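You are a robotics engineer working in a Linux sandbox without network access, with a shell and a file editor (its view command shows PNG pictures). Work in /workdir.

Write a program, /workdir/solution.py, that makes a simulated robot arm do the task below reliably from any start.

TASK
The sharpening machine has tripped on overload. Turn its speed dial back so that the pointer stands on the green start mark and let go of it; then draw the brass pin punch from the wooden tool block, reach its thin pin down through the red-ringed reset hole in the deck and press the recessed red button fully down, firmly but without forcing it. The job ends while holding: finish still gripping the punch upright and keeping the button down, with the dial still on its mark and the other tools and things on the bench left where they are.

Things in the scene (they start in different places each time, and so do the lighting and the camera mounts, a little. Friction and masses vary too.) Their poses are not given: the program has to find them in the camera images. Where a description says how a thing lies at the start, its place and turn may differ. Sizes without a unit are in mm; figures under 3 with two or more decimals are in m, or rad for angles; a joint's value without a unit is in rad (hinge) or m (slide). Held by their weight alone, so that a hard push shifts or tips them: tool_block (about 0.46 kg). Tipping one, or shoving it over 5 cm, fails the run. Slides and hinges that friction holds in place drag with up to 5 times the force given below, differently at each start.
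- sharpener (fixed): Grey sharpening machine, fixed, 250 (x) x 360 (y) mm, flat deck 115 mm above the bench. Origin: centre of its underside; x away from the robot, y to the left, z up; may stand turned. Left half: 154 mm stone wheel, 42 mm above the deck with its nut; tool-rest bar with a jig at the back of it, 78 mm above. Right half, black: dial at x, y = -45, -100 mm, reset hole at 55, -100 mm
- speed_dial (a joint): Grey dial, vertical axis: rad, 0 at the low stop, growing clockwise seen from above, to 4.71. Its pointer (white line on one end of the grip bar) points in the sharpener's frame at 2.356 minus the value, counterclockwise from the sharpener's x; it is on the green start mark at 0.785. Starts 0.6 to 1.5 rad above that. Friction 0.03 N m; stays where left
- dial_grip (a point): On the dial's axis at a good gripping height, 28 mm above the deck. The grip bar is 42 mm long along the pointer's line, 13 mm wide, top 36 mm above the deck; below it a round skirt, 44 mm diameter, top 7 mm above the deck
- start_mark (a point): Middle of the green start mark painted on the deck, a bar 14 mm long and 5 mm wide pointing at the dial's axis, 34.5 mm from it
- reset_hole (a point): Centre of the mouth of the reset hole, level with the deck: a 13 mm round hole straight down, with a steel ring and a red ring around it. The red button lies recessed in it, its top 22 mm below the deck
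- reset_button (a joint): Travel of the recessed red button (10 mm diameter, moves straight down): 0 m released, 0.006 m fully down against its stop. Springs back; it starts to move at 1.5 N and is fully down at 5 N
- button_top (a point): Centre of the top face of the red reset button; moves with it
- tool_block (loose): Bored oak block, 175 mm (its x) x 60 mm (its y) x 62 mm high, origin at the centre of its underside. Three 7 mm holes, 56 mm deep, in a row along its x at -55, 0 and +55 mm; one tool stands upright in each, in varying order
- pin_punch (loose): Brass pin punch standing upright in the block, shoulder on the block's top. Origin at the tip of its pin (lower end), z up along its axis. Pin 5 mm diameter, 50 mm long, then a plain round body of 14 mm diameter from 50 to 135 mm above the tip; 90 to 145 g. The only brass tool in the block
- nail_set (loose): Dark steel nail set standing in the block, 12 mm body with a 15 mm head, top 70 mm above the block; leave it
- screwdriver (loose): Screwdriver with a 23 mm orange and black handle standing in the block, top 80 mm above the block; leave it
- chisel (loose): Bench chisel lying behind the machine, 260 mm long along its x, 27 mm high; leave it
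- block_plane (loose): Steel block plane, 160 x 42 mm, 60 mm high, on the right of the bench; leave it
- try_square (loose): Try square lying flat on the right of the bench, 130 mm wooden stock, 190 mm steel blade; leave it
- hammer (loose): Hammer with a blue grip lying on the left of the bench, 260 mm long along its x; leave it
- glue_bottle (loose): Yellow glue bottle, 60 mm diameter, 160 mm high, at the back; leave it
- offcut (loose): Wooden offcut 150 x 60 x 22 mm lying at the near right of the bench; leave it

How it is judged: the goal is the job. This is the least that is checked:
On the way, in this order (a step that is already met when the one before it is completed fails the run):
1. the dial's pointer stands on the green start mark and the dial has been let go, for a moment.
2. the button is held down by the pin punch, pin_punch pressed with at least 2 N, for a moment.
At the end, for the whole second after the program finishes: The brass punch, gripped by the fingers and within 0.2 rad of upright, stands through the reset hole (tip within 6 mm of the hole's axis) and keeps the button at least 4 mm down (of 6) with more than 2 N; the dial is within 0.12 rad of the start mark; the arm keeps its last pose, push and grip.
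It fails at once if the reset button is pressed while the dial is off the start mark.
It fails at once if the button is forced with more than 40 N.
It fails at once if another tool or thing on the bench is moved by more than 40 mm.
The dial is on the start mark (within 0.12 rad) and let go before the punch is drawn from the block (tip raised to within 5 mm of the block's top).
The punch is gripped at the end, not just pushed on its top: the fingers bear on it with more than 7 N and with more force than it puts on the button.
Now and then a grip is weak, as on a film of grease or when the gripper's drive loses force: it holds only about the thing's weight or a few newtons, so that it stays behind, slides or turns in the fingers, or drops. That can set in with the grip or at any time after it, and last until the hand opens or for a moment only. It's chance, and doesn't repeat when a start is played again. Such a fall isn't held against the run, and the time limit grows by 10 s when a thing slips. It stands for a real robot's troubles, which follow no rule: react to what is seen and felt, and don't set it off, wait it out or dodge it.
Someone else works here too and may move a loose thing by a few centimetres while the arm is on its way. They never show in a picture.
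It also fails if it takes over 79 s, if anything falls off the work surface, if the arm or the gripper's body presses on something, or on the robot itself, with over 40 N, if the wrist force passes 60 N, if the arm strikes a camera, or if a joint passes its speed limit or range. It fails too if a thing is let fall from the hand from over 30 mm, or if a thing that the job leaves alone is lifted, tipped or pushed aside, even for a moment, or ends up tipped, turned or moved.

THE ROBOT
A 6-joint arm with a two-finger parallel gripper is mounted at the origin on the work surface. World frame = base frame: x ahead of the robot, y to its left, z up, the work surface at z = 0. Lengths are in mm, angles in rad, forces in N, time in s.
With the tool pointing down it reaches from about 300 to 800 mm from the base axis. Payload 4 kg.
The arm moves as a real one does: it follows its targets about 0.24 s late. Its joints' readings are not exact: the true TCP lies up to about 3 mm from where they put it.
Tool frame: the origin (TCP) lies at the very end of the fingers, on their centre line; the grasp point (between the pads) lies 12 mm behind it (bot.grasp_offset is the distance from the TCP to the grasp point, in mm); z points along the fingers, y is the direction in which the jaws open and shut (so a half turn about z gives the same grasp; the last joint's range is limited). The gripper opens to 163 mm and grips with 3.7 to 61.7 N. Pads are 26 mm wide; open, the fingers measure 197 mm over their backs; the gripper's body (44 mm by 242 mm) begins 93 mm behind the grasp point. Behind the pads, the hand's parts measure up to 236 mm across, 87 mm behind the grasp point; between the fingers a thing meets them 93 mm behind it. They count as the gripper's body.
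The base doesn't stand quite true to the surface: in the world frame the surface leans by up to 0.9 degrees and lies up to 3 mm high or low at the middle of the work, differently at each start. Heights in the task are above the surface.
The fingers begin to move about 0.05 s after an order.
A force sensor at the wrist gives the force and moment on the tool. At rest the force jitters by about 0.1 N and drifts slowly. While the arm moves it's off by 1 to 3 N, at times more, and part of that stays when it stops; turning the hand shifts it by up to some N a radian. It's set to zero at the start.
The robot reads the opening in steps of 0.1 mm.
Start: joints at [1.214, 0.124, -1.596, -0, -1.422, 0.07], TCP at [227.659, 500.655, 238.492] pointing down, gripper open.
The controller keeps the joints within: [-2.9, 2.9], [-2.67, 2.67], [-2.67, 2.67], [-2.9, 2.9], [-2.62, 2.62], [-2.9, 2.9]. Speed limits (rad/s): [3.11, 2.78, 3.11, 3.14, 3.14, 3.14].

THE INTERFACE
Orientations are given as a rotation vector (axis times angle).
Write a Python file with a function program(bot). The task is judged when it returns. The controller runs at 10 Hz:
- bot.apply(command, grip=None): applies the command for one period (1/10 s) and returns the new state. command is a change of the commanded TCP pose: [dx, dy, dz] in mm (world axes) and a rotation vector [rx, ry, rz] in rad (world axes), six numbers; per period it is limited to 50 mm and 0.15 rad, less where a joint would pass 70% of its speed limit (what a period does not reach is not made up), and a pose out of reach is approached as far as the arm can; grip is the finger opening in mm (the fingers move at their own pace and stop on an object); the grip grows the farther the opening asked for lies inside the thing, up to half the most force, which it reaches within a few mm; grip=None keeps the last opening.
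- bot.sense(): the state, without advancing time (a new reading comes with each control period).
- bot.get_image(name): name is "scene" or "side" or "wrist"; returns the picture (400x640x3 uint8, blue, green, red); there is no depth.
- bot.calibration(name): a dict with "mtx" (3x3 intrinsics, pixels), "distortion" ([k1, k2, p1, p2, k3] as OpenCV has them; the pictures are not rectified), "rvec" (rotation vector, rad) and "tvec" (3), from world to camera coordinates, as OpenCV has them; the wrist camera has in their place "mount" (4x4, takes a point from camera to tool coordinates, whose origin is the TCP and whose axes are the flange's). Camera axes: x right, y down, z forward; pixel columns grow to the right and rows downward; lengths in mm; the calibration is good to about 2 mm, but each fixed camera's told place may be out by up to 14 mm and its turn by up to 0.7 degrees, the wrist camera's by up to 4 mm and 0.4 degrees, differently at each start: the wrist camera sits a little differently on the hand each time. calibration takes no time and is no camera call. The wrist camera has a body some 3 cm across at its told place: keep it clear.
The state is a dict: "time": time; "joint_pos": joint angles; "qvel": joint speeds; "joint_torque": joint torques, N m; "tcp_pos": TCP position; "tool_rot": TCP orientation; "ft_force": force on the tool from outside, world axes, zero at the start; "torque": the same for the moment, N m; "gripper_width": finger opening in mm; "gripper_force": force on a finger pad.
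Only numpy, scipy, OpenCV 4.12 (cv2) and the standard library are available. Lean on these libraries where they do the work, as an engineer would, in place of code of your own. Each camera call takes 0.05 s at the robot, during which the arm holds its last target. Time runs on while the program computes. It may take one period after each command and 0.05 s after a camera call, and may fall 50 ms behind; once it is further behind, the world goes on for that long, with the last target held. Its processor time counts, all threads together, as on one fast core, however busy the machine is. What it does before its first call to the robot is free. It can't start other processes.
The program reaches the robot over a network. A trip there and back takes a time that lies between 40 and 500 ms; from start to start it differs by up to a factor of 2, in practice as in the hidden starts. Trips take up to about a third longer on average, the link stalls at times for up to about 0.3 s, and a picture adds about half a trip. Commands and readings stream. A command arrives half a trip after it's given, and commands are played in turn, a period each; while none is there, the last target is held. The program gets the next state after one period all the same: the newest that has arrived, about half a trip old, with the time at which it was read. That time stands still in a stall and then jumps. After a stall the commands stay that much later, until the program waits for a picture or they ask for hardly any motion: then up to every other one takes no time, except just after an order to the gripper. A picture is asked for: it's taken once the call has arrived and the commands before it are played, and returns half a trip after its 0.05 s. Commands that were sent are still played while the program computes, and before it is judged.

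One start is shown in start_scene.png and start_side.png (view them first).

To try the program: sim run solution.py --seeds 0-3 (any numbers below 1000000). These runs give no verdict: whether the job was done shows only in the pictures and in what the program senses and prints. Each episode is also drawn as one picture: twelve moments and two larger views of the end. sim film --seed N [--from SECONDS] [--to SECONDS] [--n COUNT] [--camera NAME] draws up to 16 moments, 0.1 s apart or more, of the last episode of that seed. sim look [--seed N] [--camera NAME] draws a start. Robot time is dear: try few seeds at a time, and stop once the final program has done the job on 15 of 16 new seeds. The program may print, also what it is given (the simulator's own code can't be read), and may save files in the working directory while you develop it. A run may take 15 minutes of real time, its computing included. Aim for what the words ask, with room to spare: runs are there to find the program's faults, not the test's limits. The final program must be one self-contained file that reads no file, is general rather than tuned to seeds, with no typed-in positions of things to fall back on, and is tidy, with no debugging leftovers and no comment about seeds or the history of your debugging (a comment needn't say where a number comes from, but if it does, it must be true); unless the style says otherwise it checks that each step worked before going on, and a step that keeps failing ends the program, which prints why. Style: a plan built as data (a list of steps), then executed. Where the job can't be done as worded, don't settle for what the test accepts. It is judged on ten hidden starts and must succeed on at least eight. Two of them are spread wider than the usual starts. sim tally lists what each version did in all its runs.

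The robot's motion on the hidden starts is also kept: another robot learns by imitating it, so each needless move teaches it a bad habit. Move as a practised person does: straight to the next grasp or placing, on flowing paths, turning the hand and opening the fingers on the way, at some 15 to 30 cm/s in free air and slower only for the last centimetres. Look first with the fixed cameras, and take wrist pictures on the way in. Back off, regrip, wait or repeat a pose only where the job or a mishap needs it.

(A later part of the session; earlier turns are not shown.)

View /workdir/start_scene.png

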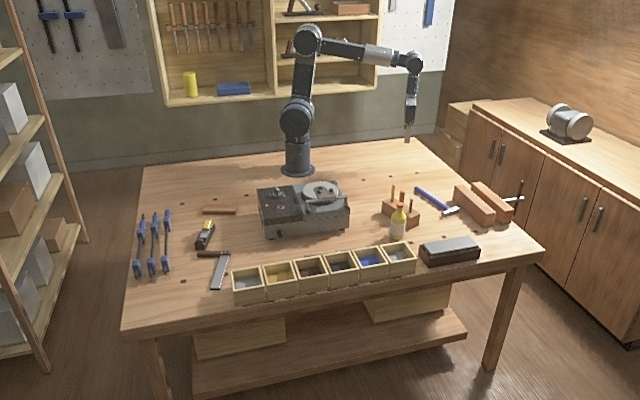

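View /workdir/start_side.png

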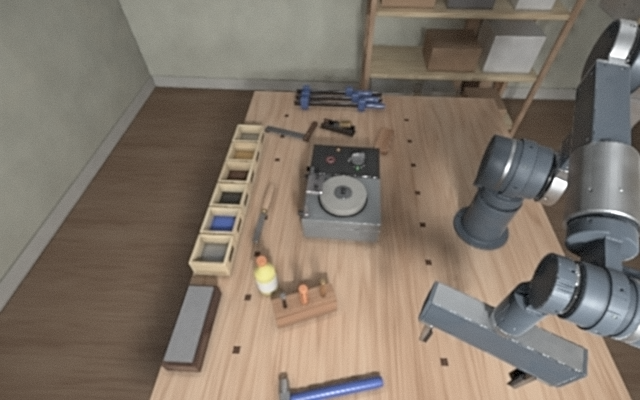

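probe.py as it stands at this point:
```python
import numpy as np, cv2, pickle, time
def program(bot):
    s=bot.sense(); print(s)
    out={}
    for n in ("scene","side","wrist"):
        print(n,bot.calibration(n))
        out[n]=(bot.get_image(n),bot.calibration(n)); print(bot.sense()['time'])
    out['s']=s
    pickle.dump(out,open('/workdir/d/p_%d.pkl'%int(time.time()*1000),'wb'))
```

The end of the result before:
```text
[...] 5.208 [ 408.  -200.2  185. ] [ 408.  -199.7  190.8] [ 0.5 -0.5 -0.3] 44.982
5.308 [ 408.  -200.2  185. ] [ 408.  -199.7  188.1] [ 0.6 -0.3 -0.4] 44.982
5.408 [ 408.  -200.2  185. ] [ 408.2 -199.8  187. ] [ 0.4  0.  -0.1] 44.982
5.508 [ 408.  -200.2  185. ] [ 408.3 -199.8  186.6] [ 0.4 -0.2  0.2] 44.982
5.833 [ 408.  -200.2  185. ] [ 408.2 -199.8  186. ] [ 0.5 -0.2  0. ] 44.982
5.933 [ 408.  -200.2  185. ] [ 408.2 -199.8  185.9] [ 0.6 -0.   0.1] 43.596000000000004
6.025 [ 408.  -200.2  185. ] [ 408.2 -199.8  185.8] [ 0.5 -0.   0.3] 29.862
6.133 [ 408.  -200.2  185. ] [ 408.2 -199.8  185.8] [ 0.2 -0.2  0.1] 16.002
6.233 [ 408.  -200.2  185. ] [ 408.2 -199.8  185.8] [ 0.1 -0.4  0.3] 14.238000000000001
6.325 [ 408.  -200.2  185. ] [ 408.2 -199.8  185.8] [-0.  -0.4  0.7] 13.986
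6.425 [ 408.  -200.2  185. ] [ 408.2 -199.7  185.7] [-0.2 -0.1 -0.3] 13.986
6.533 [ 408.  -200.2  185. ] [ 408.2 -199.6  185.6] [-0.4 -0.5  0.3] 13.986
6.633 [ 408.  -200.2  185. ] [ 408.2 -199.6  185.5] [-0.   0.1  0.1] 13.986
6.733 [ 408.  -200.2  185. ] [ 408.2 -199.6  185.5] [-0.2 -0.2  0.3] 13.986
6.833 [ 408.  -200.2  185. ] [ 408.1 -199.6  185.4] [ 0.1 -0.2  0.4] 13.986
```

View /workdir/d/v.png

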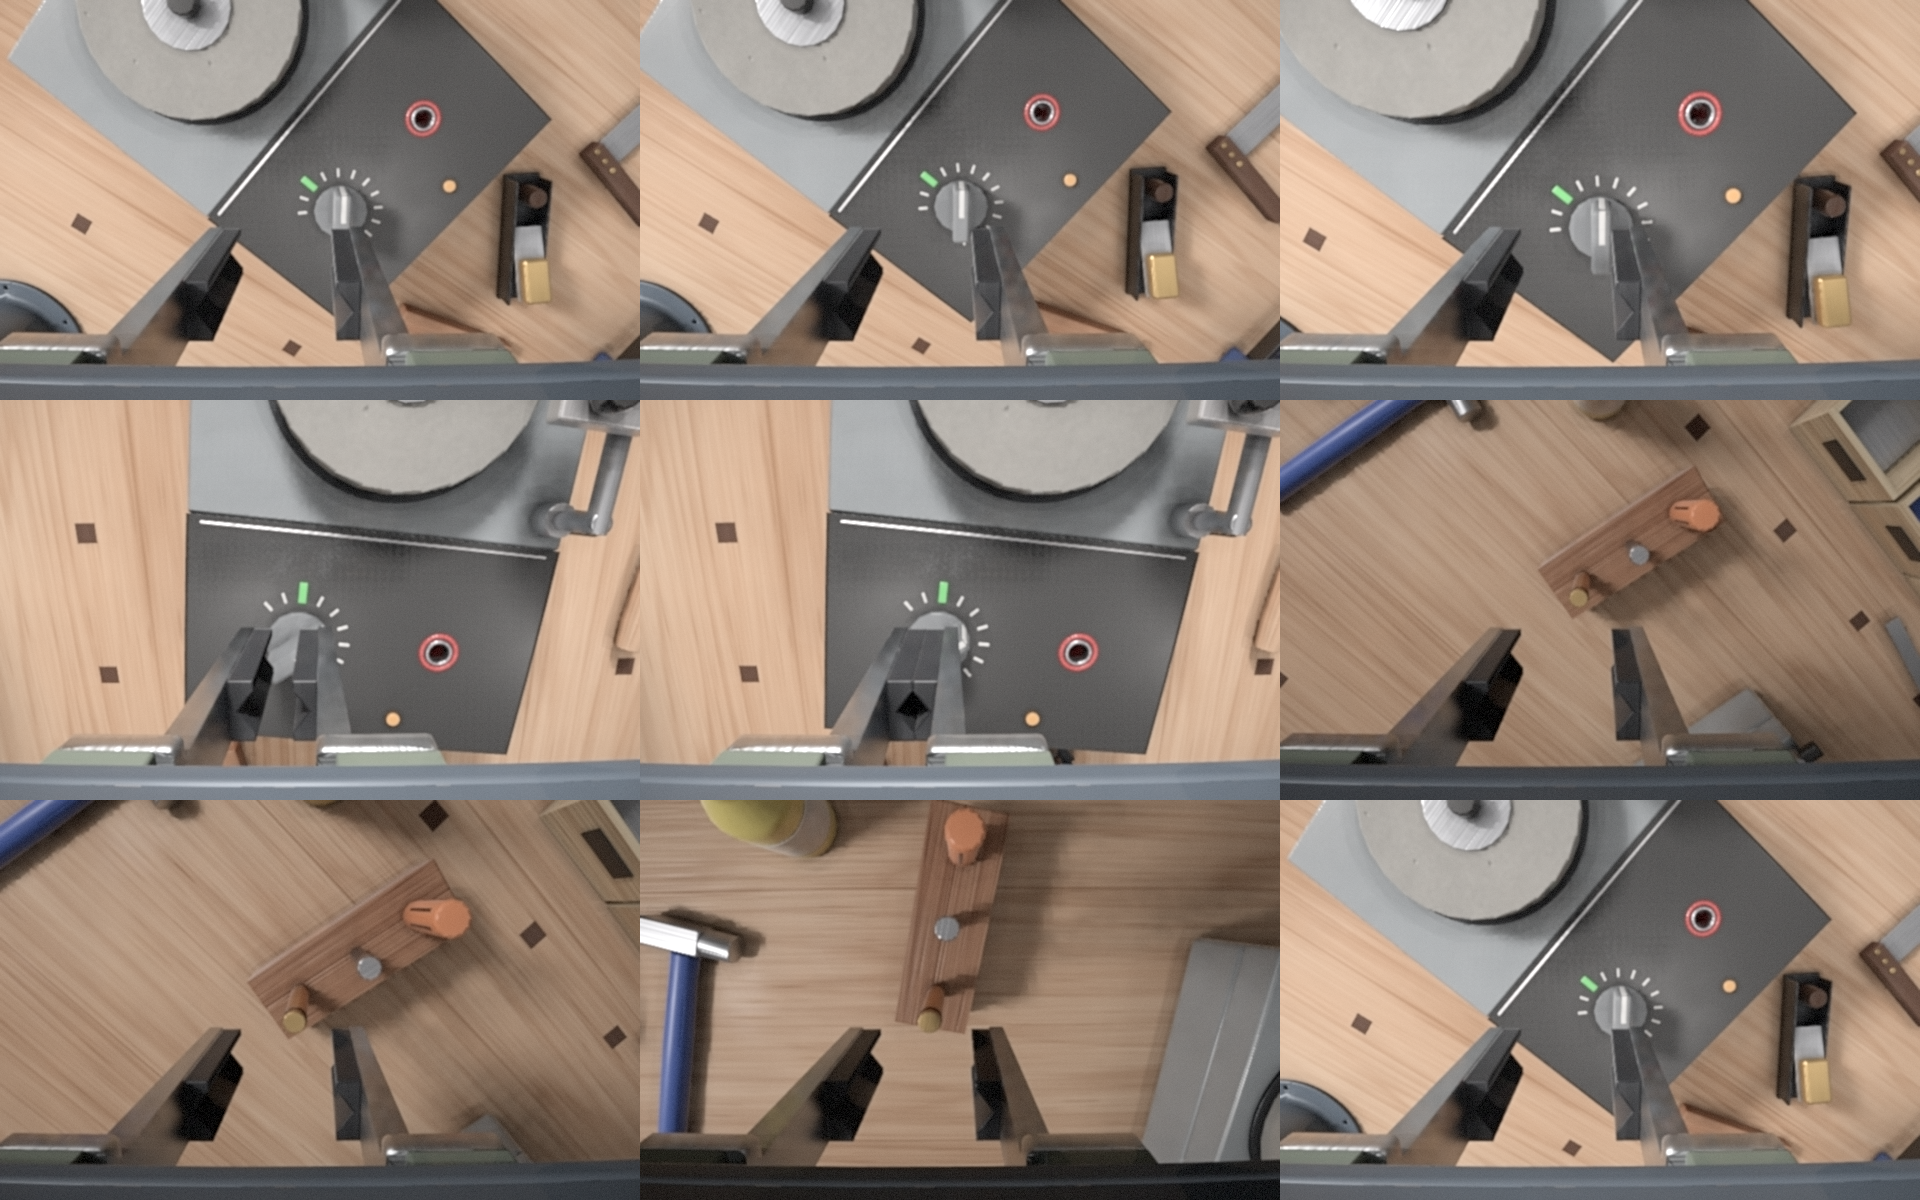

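```bash
cd /workdir; python3 -c "
import pickle,cv2,numpy as np
log,sh,c=pickle.load(open('d/ex1.pkl','rb'))
def z(i,x,y,g=1): return cv2.resize((255*(sh[i][0][y:y+150,x:x+200]/255.)**g).astype('u1'),None,fx=3.2,fy=3.2,interpolation=cv2.INTER_CUBIC)
cv2.imwrite('d/v.png',np.vstack([np.hstack([z(1,220,130),z(2,220,150),z(3,200,210,.5)]),np.hstack([z(5,230,90),z(6,230,110),z(6,170,200,.5)])]))
"
```

View /workdir/d/v.png

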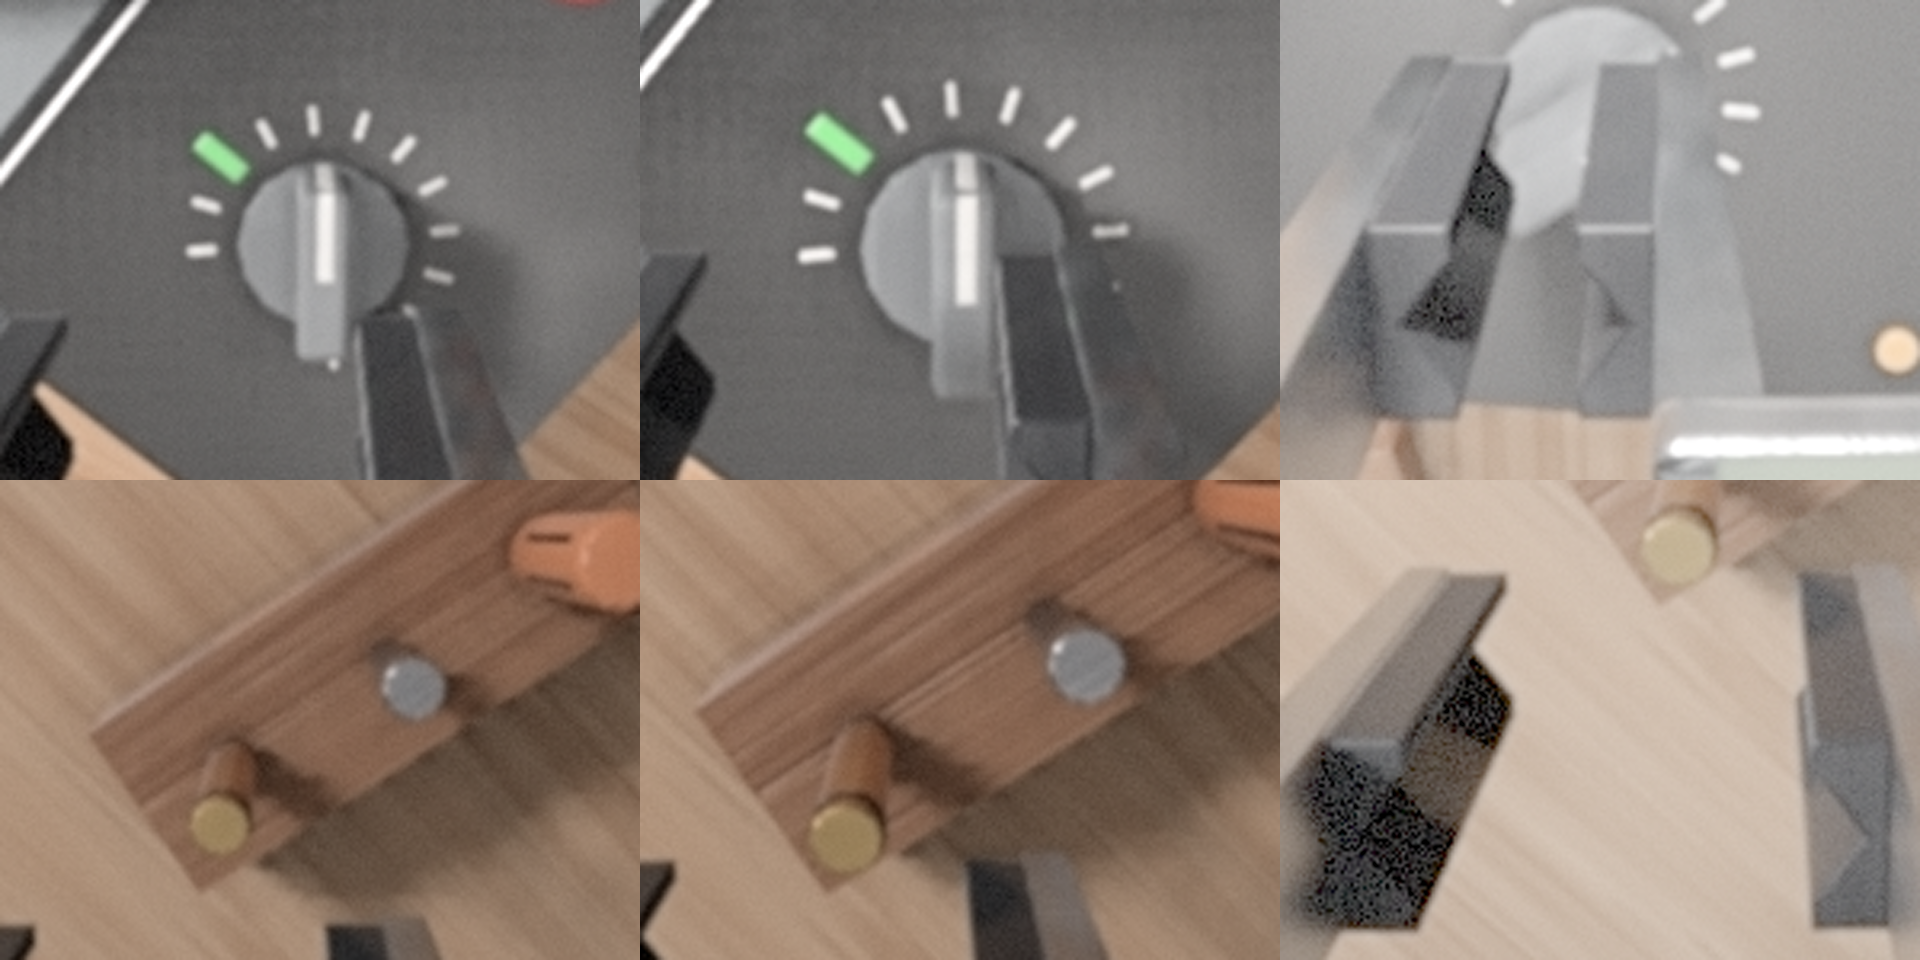

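```bash
cd /workdir; mkdir -p d/side d/wrist; time (for s in $(seq 0 47); do sim look --seed $s --camera side >/dev/null; mv pics/look_$s.png d/side/$s.png; done; for s in $(seq 0 23); do sim look --seed $s --camera wrist >/dev/null; mv pics/look_$s.png d/wrist/$s.png; done)
python3 -c "
import cv2,numpy as np
I=[cv2.imread('d/side/%d.png'%i)[100:380,190:460] for i in range(12,47)]
cv2.imwrite('d/v.png',np.vstack([np.hstack(I[i:i+7]) for i in range(0,35,7)]))
I=[cv2.imread('d/wrist/%d.png'%i)[190:380] for i in range(0,24)]
cv2.imwrite('d/w.png',np.vstack([np.hstack(I[i:i+3]) for i in range(0,24,3)]))
"
```

View /workdir/d/v.png

View /workdir/d/w.png

```text
mv: cannot stat 'pics/look_0.png': No such file or directory
mv: cannot stat 'pics/look_0.png': No such file or directory
mv: cannot stat 'pics/look_1.png': No such file or directory
mv: cannot stat 'pics/look_2.png': No such file or directory
mv: cannot stat 'pics/look_3.png': No such file or directory
mv: cannot stat 'pics/look_4.png': No such file or directory
mv: cannot stat 'pics/look_5.png': No such file or directory
mv: cannot stat 'pics/look_6.png': No such file or directory
mv: cannot stat 'pics/look_7.png': No such file or directory
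mv: cannot stat 'pics/look_8.png': No such file or directory
mv: cannot stat 'pics/look_9.png': No such file or directory
mv: cannot stat 'pics/look_10.png': No such file or directory
mv: cannot stat 'pics/look_11.png': No such file or directory
mv: cannot stat 'pics/look_12.png': No such file or directory
mv: cannot stat 'pics/look_13.png': No such file or directory
mv: cannot stat 'pics/look_14.png': No such file or directory
mv: cannot stat 'pics/look_15.png': No such file or directory
mv: cannot stat 'pics/look_16.png': No such file or directory
mv: cannot stat 'pics/look_17.png': No such file or directory
mv: cannot stat 'pics/look_18.png': No such file or directory
mv: cannot stat 'pics/look_19.png': No such file or directory
mv: cannot stat 'pics/look_20.png': No such file or directory
mv: cannot stat 'pics/look_21.png': No such file or directory
mv: cannot stat 'pics/look_22.png': No such file or directory
mv: cannot stat 'pics/look_23.png': No such file or directory

real	2m9.079s
user	0m2.136s
sys	0m0.639s
[ WARN:0@0.399] global loadsave.cpp:275 findDecoder imread_('d/wrist/0.png'): can't open/read file: check file path/integrity
Traceback (most recent call last):
  File "<string>", line 5, in <module>
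    I=[cv2.imread('d/wrist/%d.png'%i)[190:380] for i in range(0,24)]
       ~~~~~~~~~~~~~~~~~~~~~~~~~~~~~~^^^^^^^^^
TypeError: 'NoneType' object is not subscriptable
```

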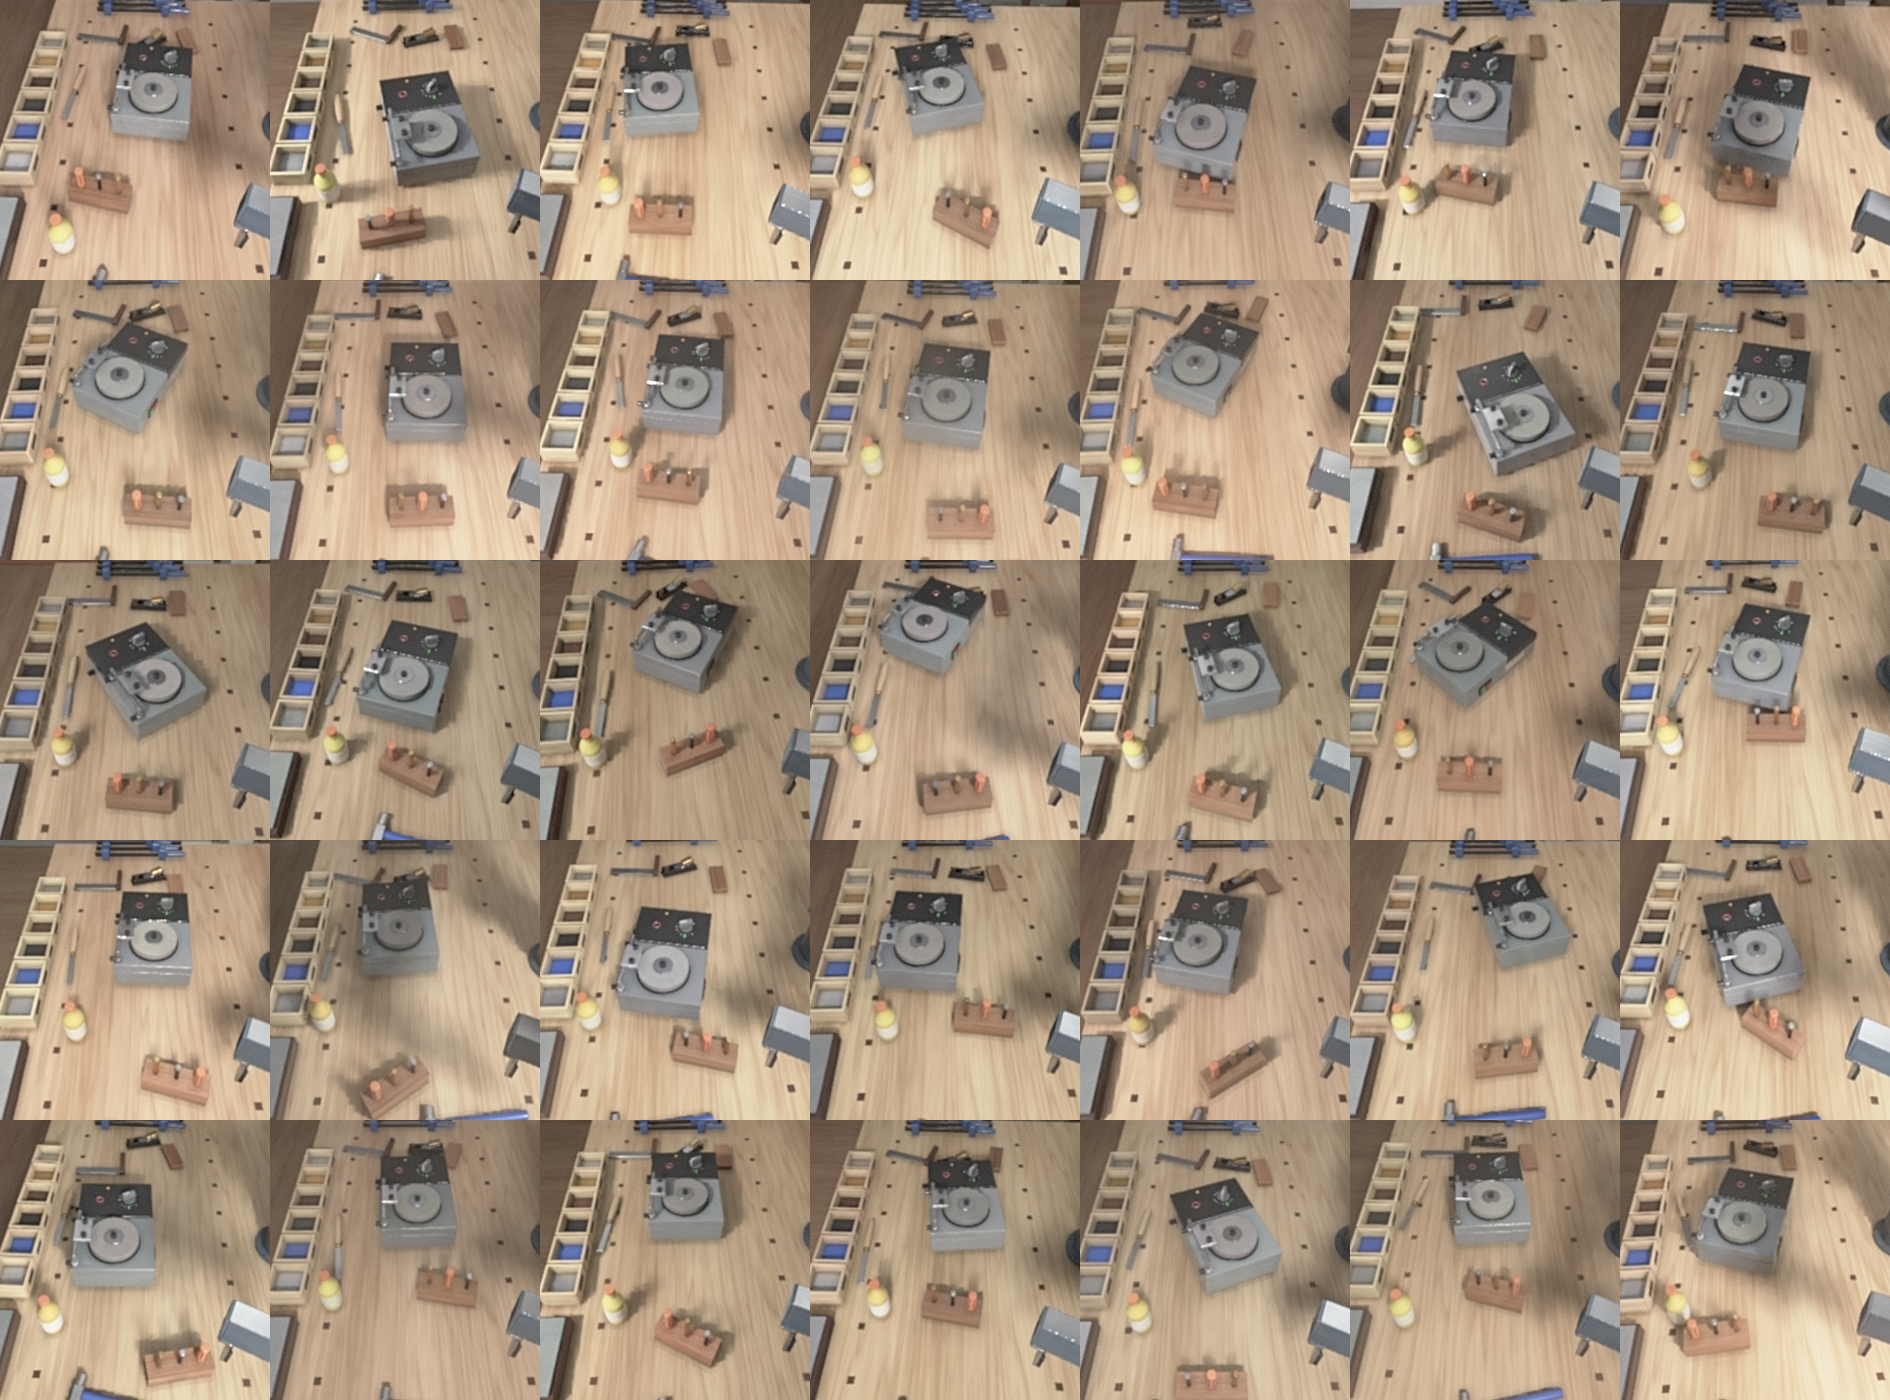

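```text
The path /workdir/d/w.png does not exist. Please provide a valid path.
```

```bash
cd /workdir; mkdir d/s; for s in $(seq 0 35); do mv d/side/$((s+12)).png d/s/$s.png; done; for s in $(seq 36 47); do mv pics/look_$((s+12)).png d/s/$s.png; done; for s in $(seq 0 23); do mv pics/look_$((s+60)).png d/wrist/$s.png; done; rm -r d/side; mv d/s d/side; ls pics
python3 -c "
import cv2,numpy as np
I=[cv2.imread('d/wrist/%d.png'%i)[190:380] for i in range(0,24)]
cv2.imwrite('d/w.png',np.vstack([np.hstack(I[i:i+3]) for i in range(0,24,3)]))
import pickle,glob
o=pickle.load(open(glob.glob('d/p_*')[0],'rb'));im,c=o['wrist']
M=np.linalg.inv(c['mount'])
big=cv2.resize((255*(im/255.)**.6).astype('u1'),None,fx=6,fy=6,interpolation=cv2.INTER_CUBIC)
w=163.3/2
for s in (1,-1):
  P=np.array([(13,w+10,-45),(13,w+10,0),(13,w,0),(8,w,0),(0,w+7,0),(-8,w,0),(-13,w,0),(-13,w,-45),(13,w,-45),(13,w,0)])*[1,s,1]
  uv=cv2.projectPoints(P,cv2.Rodrigues(M[:3,:3])[0],M[:3,3],c['mtx'],c['distortion'])[0][:,0]
  cv2.polylines(big,[np.int32((uv+.5)*6)],False,(0,255,0))
cv2.imwrite('d/v.png',np.hstack([big[1260:2160,0:900],big[1260:2160,2580:3480]]))
"
```

View /workdir/d/w.png

View /workdir/d/v.png

```text
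film_2_0.png
```

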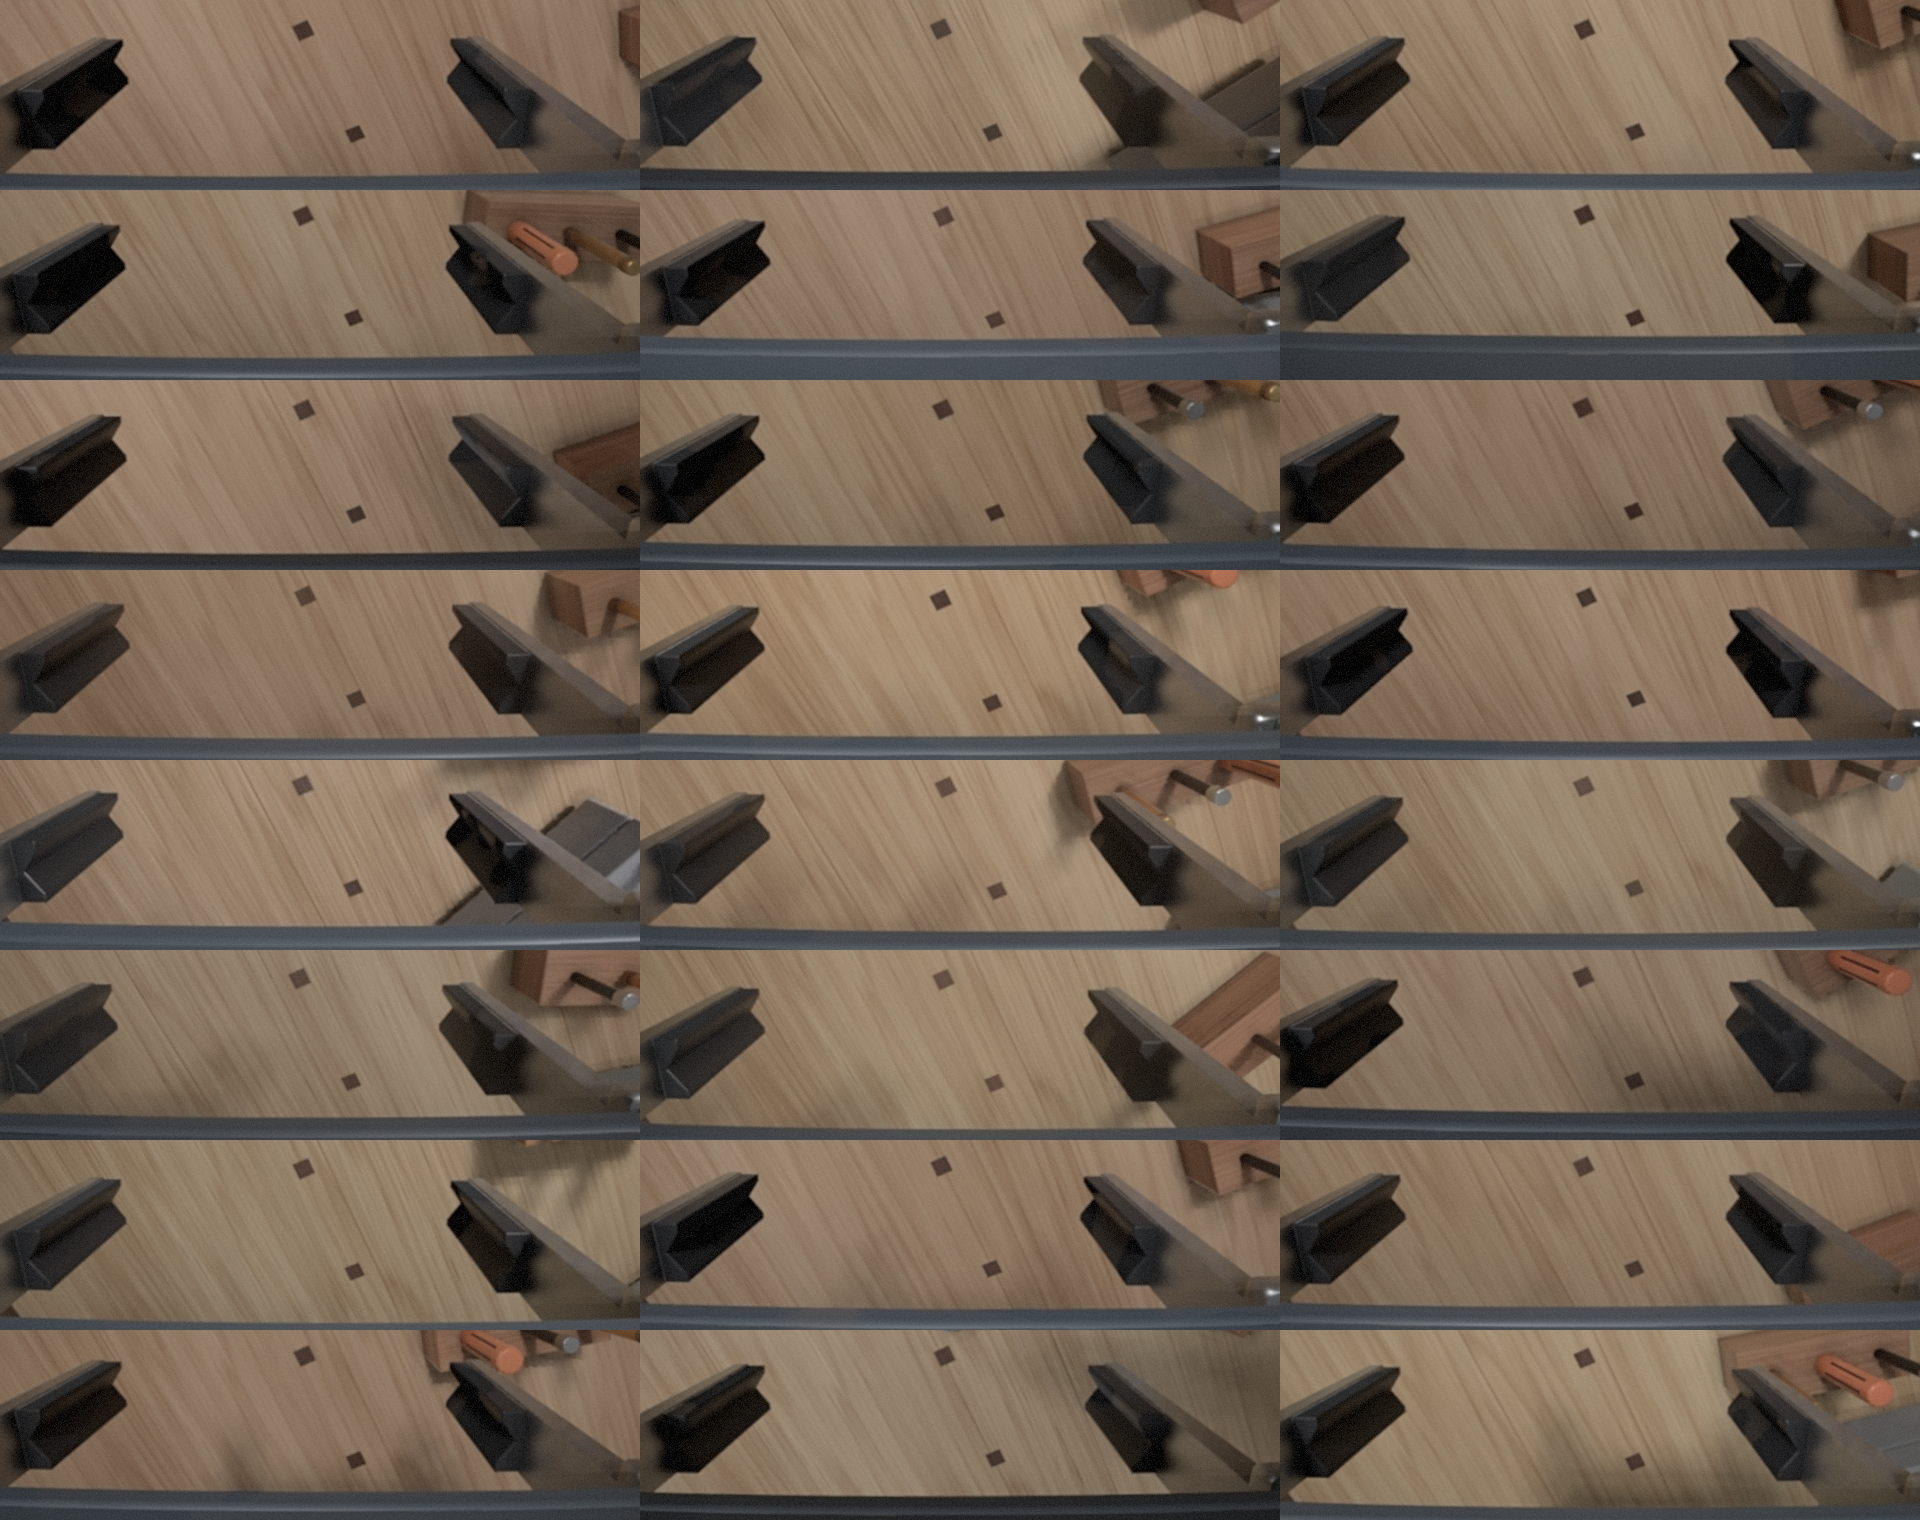

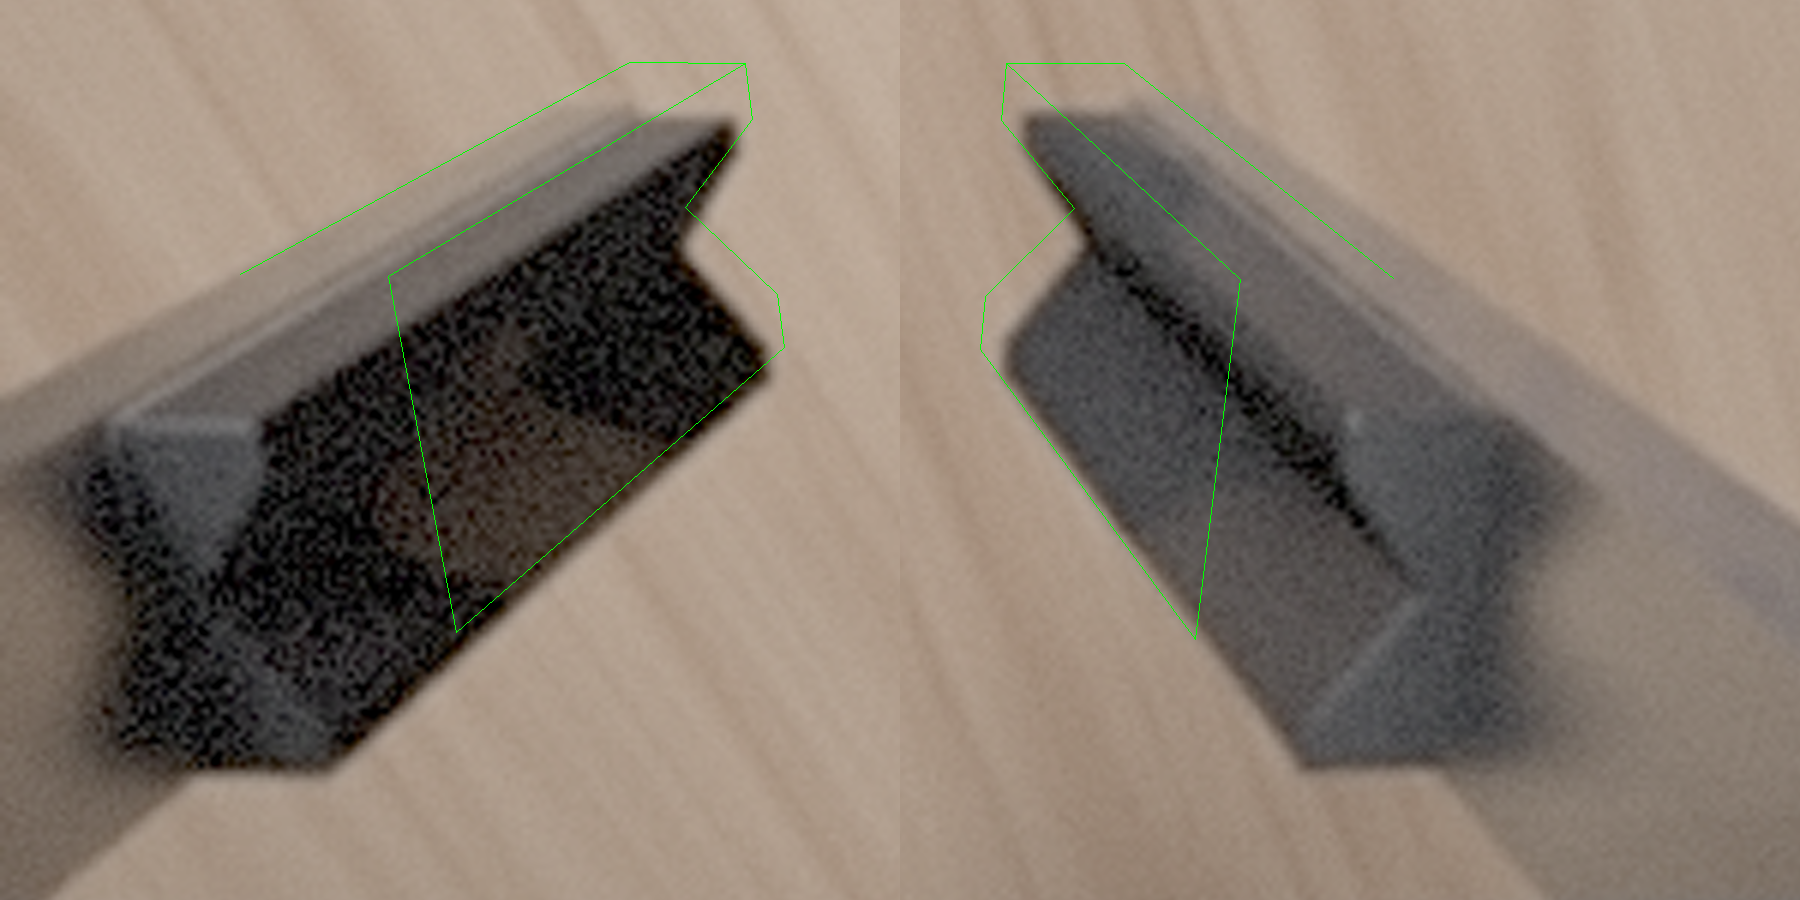

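```bash
cd /workdir; cat > probe.py <<'E'
import numpy as np, cv2, pickle, time
def program(bot):
    s=bot.sense(); out={}
    for n in ("side","wrist"):
        out[n]=(bot.get_image(n),bot.calibration(n))
    out['s']=s
    c=out['wrist'][1];print(c['mtx'][[0,0,1],[0,2,2]],c['distortion'][0],c['mount'][:3,3],c['mount'][2,:3],bot.sense()['time'],s['gripper_width'])
    c=out['side'][1];R=cv2.Rodrigues(c['rvec'])[0];print(c['mtx'][[0,0,1],[0,2,2]],c['distortion'][0],-R.T@c['tvec'],R[2])
    pickle.dump(out,open('/workdir/d/p_%d.pkl'%int(time.time()*1000),'wb'))
E
sim run probe.py --seeds 1-7 | grep -v peaks
```

```text
seed 1: ran (1.75 s)
  printed:
    [366.22199861 320.79219658 193.96032685] -0.036679015434812265 [  69.48015414   18.0932743  -174.82743875] [-7.85470157e-05 -2.38432451e-01  9.71159081e-01] 0.3833 163.296
    [343.93309506 327.19329313 196.77464164] 0.017821968373324427 [534.09259063 736.11245136 965.66430339] [-0.0120794  -0.66353215 -0.74805025]
seed 2: ran (1.62 s)
  printed:
    [366.22199861 320.79219658 193.96032685] -0.036679015434812265 [  69.47958115   18.09606577 -174.82902461] [-7.85470157e-05 -2.38432451e-01  9.71159081e-01] 0.2833 163.296
    [343.93309506 327.19329313 196.77464164] 0.017821968373324427 [517.96028365 733.84026548 997.13598716] [ 0.02619098 -0.65107087 -0.75856493]
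seed 3: ran (1.69 s)
  printed:
    [366.22199861 320.79219658 193.96032685] -0.036679015434812265 [  69.47915594   18.09110023 -174.8267137 ] [-7.85470157e-05 -2.38432451e-01  9.71159081e-01] 0.3417 163.296
    [343.93309506 327.19329313 196.77464164] 0.017821968373324427 [487.43258244 749.21651169 956.35347609] [ 0.0191415  -0.68947102 -0.7240603 ]
seed 4: ran (1.65 s)
  printed:
    [366.22199861 320.79219658 193.96032685] -0.036679015434812265 [  69.48075114   18.09414644 -174.82765737] [-7.85470157e-05 -2.38432451e-01  9.71159081e-01] 0.3083 163.296
    [343.93309506 327.19329313 196.77464164] 0.017821968373324427 [546.01431714 708.02069398 982.15410691] [-0.03812976 -0.65477862 -0.75485832]
seed 5: ran (1.61 s)
  printed:
    [366.22199861 320.79219658 193.96032685] -0.036679015434812265 [  69.47956301   18.09340339 -174.82771434] [-7.85470157e-05 -2.38432451e-01  9.71159081e-01] 0.275 163.296
    [343.93309506 327.19329313 196.77464164] 0.017821968373324427 [500.99049204 718.5818649  985.30075512] [ 0.01380062 -0.65944222 -0.75162856]
seed 6: ran (1.62 s)
  printed:
    [366.22199861 320.79219658 193.96032685] -0.036679015434812265 [  69.47964038   18.09257325 -174.82727429] [-7.85470157e-05 -2.38432451e-01  9.71159081e-01] 0.2917 163.296
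    [343.93309506 327.19329313 196.77464164] 0.017821968373324427 [529.57588127 727.35125442 975.04772614] [-0.01699022 -0.67310016 -0.73935615]
seed 7: ran (1.73 s)
  printed:
    [366.22199861 320.79219658 193.96032685] -0.036679015434812265 [  69.47882316   18.09693429 -174.82972242] [-7.85470157e-05 -2.38432451e-01  9.71159081e-01] 0.375 163.296
    [343.93309506 327.19329313 196.77464164] 0.017821968373324427 [495.00760036 710.05845892 986.84987316] [ 0.01308174 -0.63397044 -0.77324663]
7 run
```

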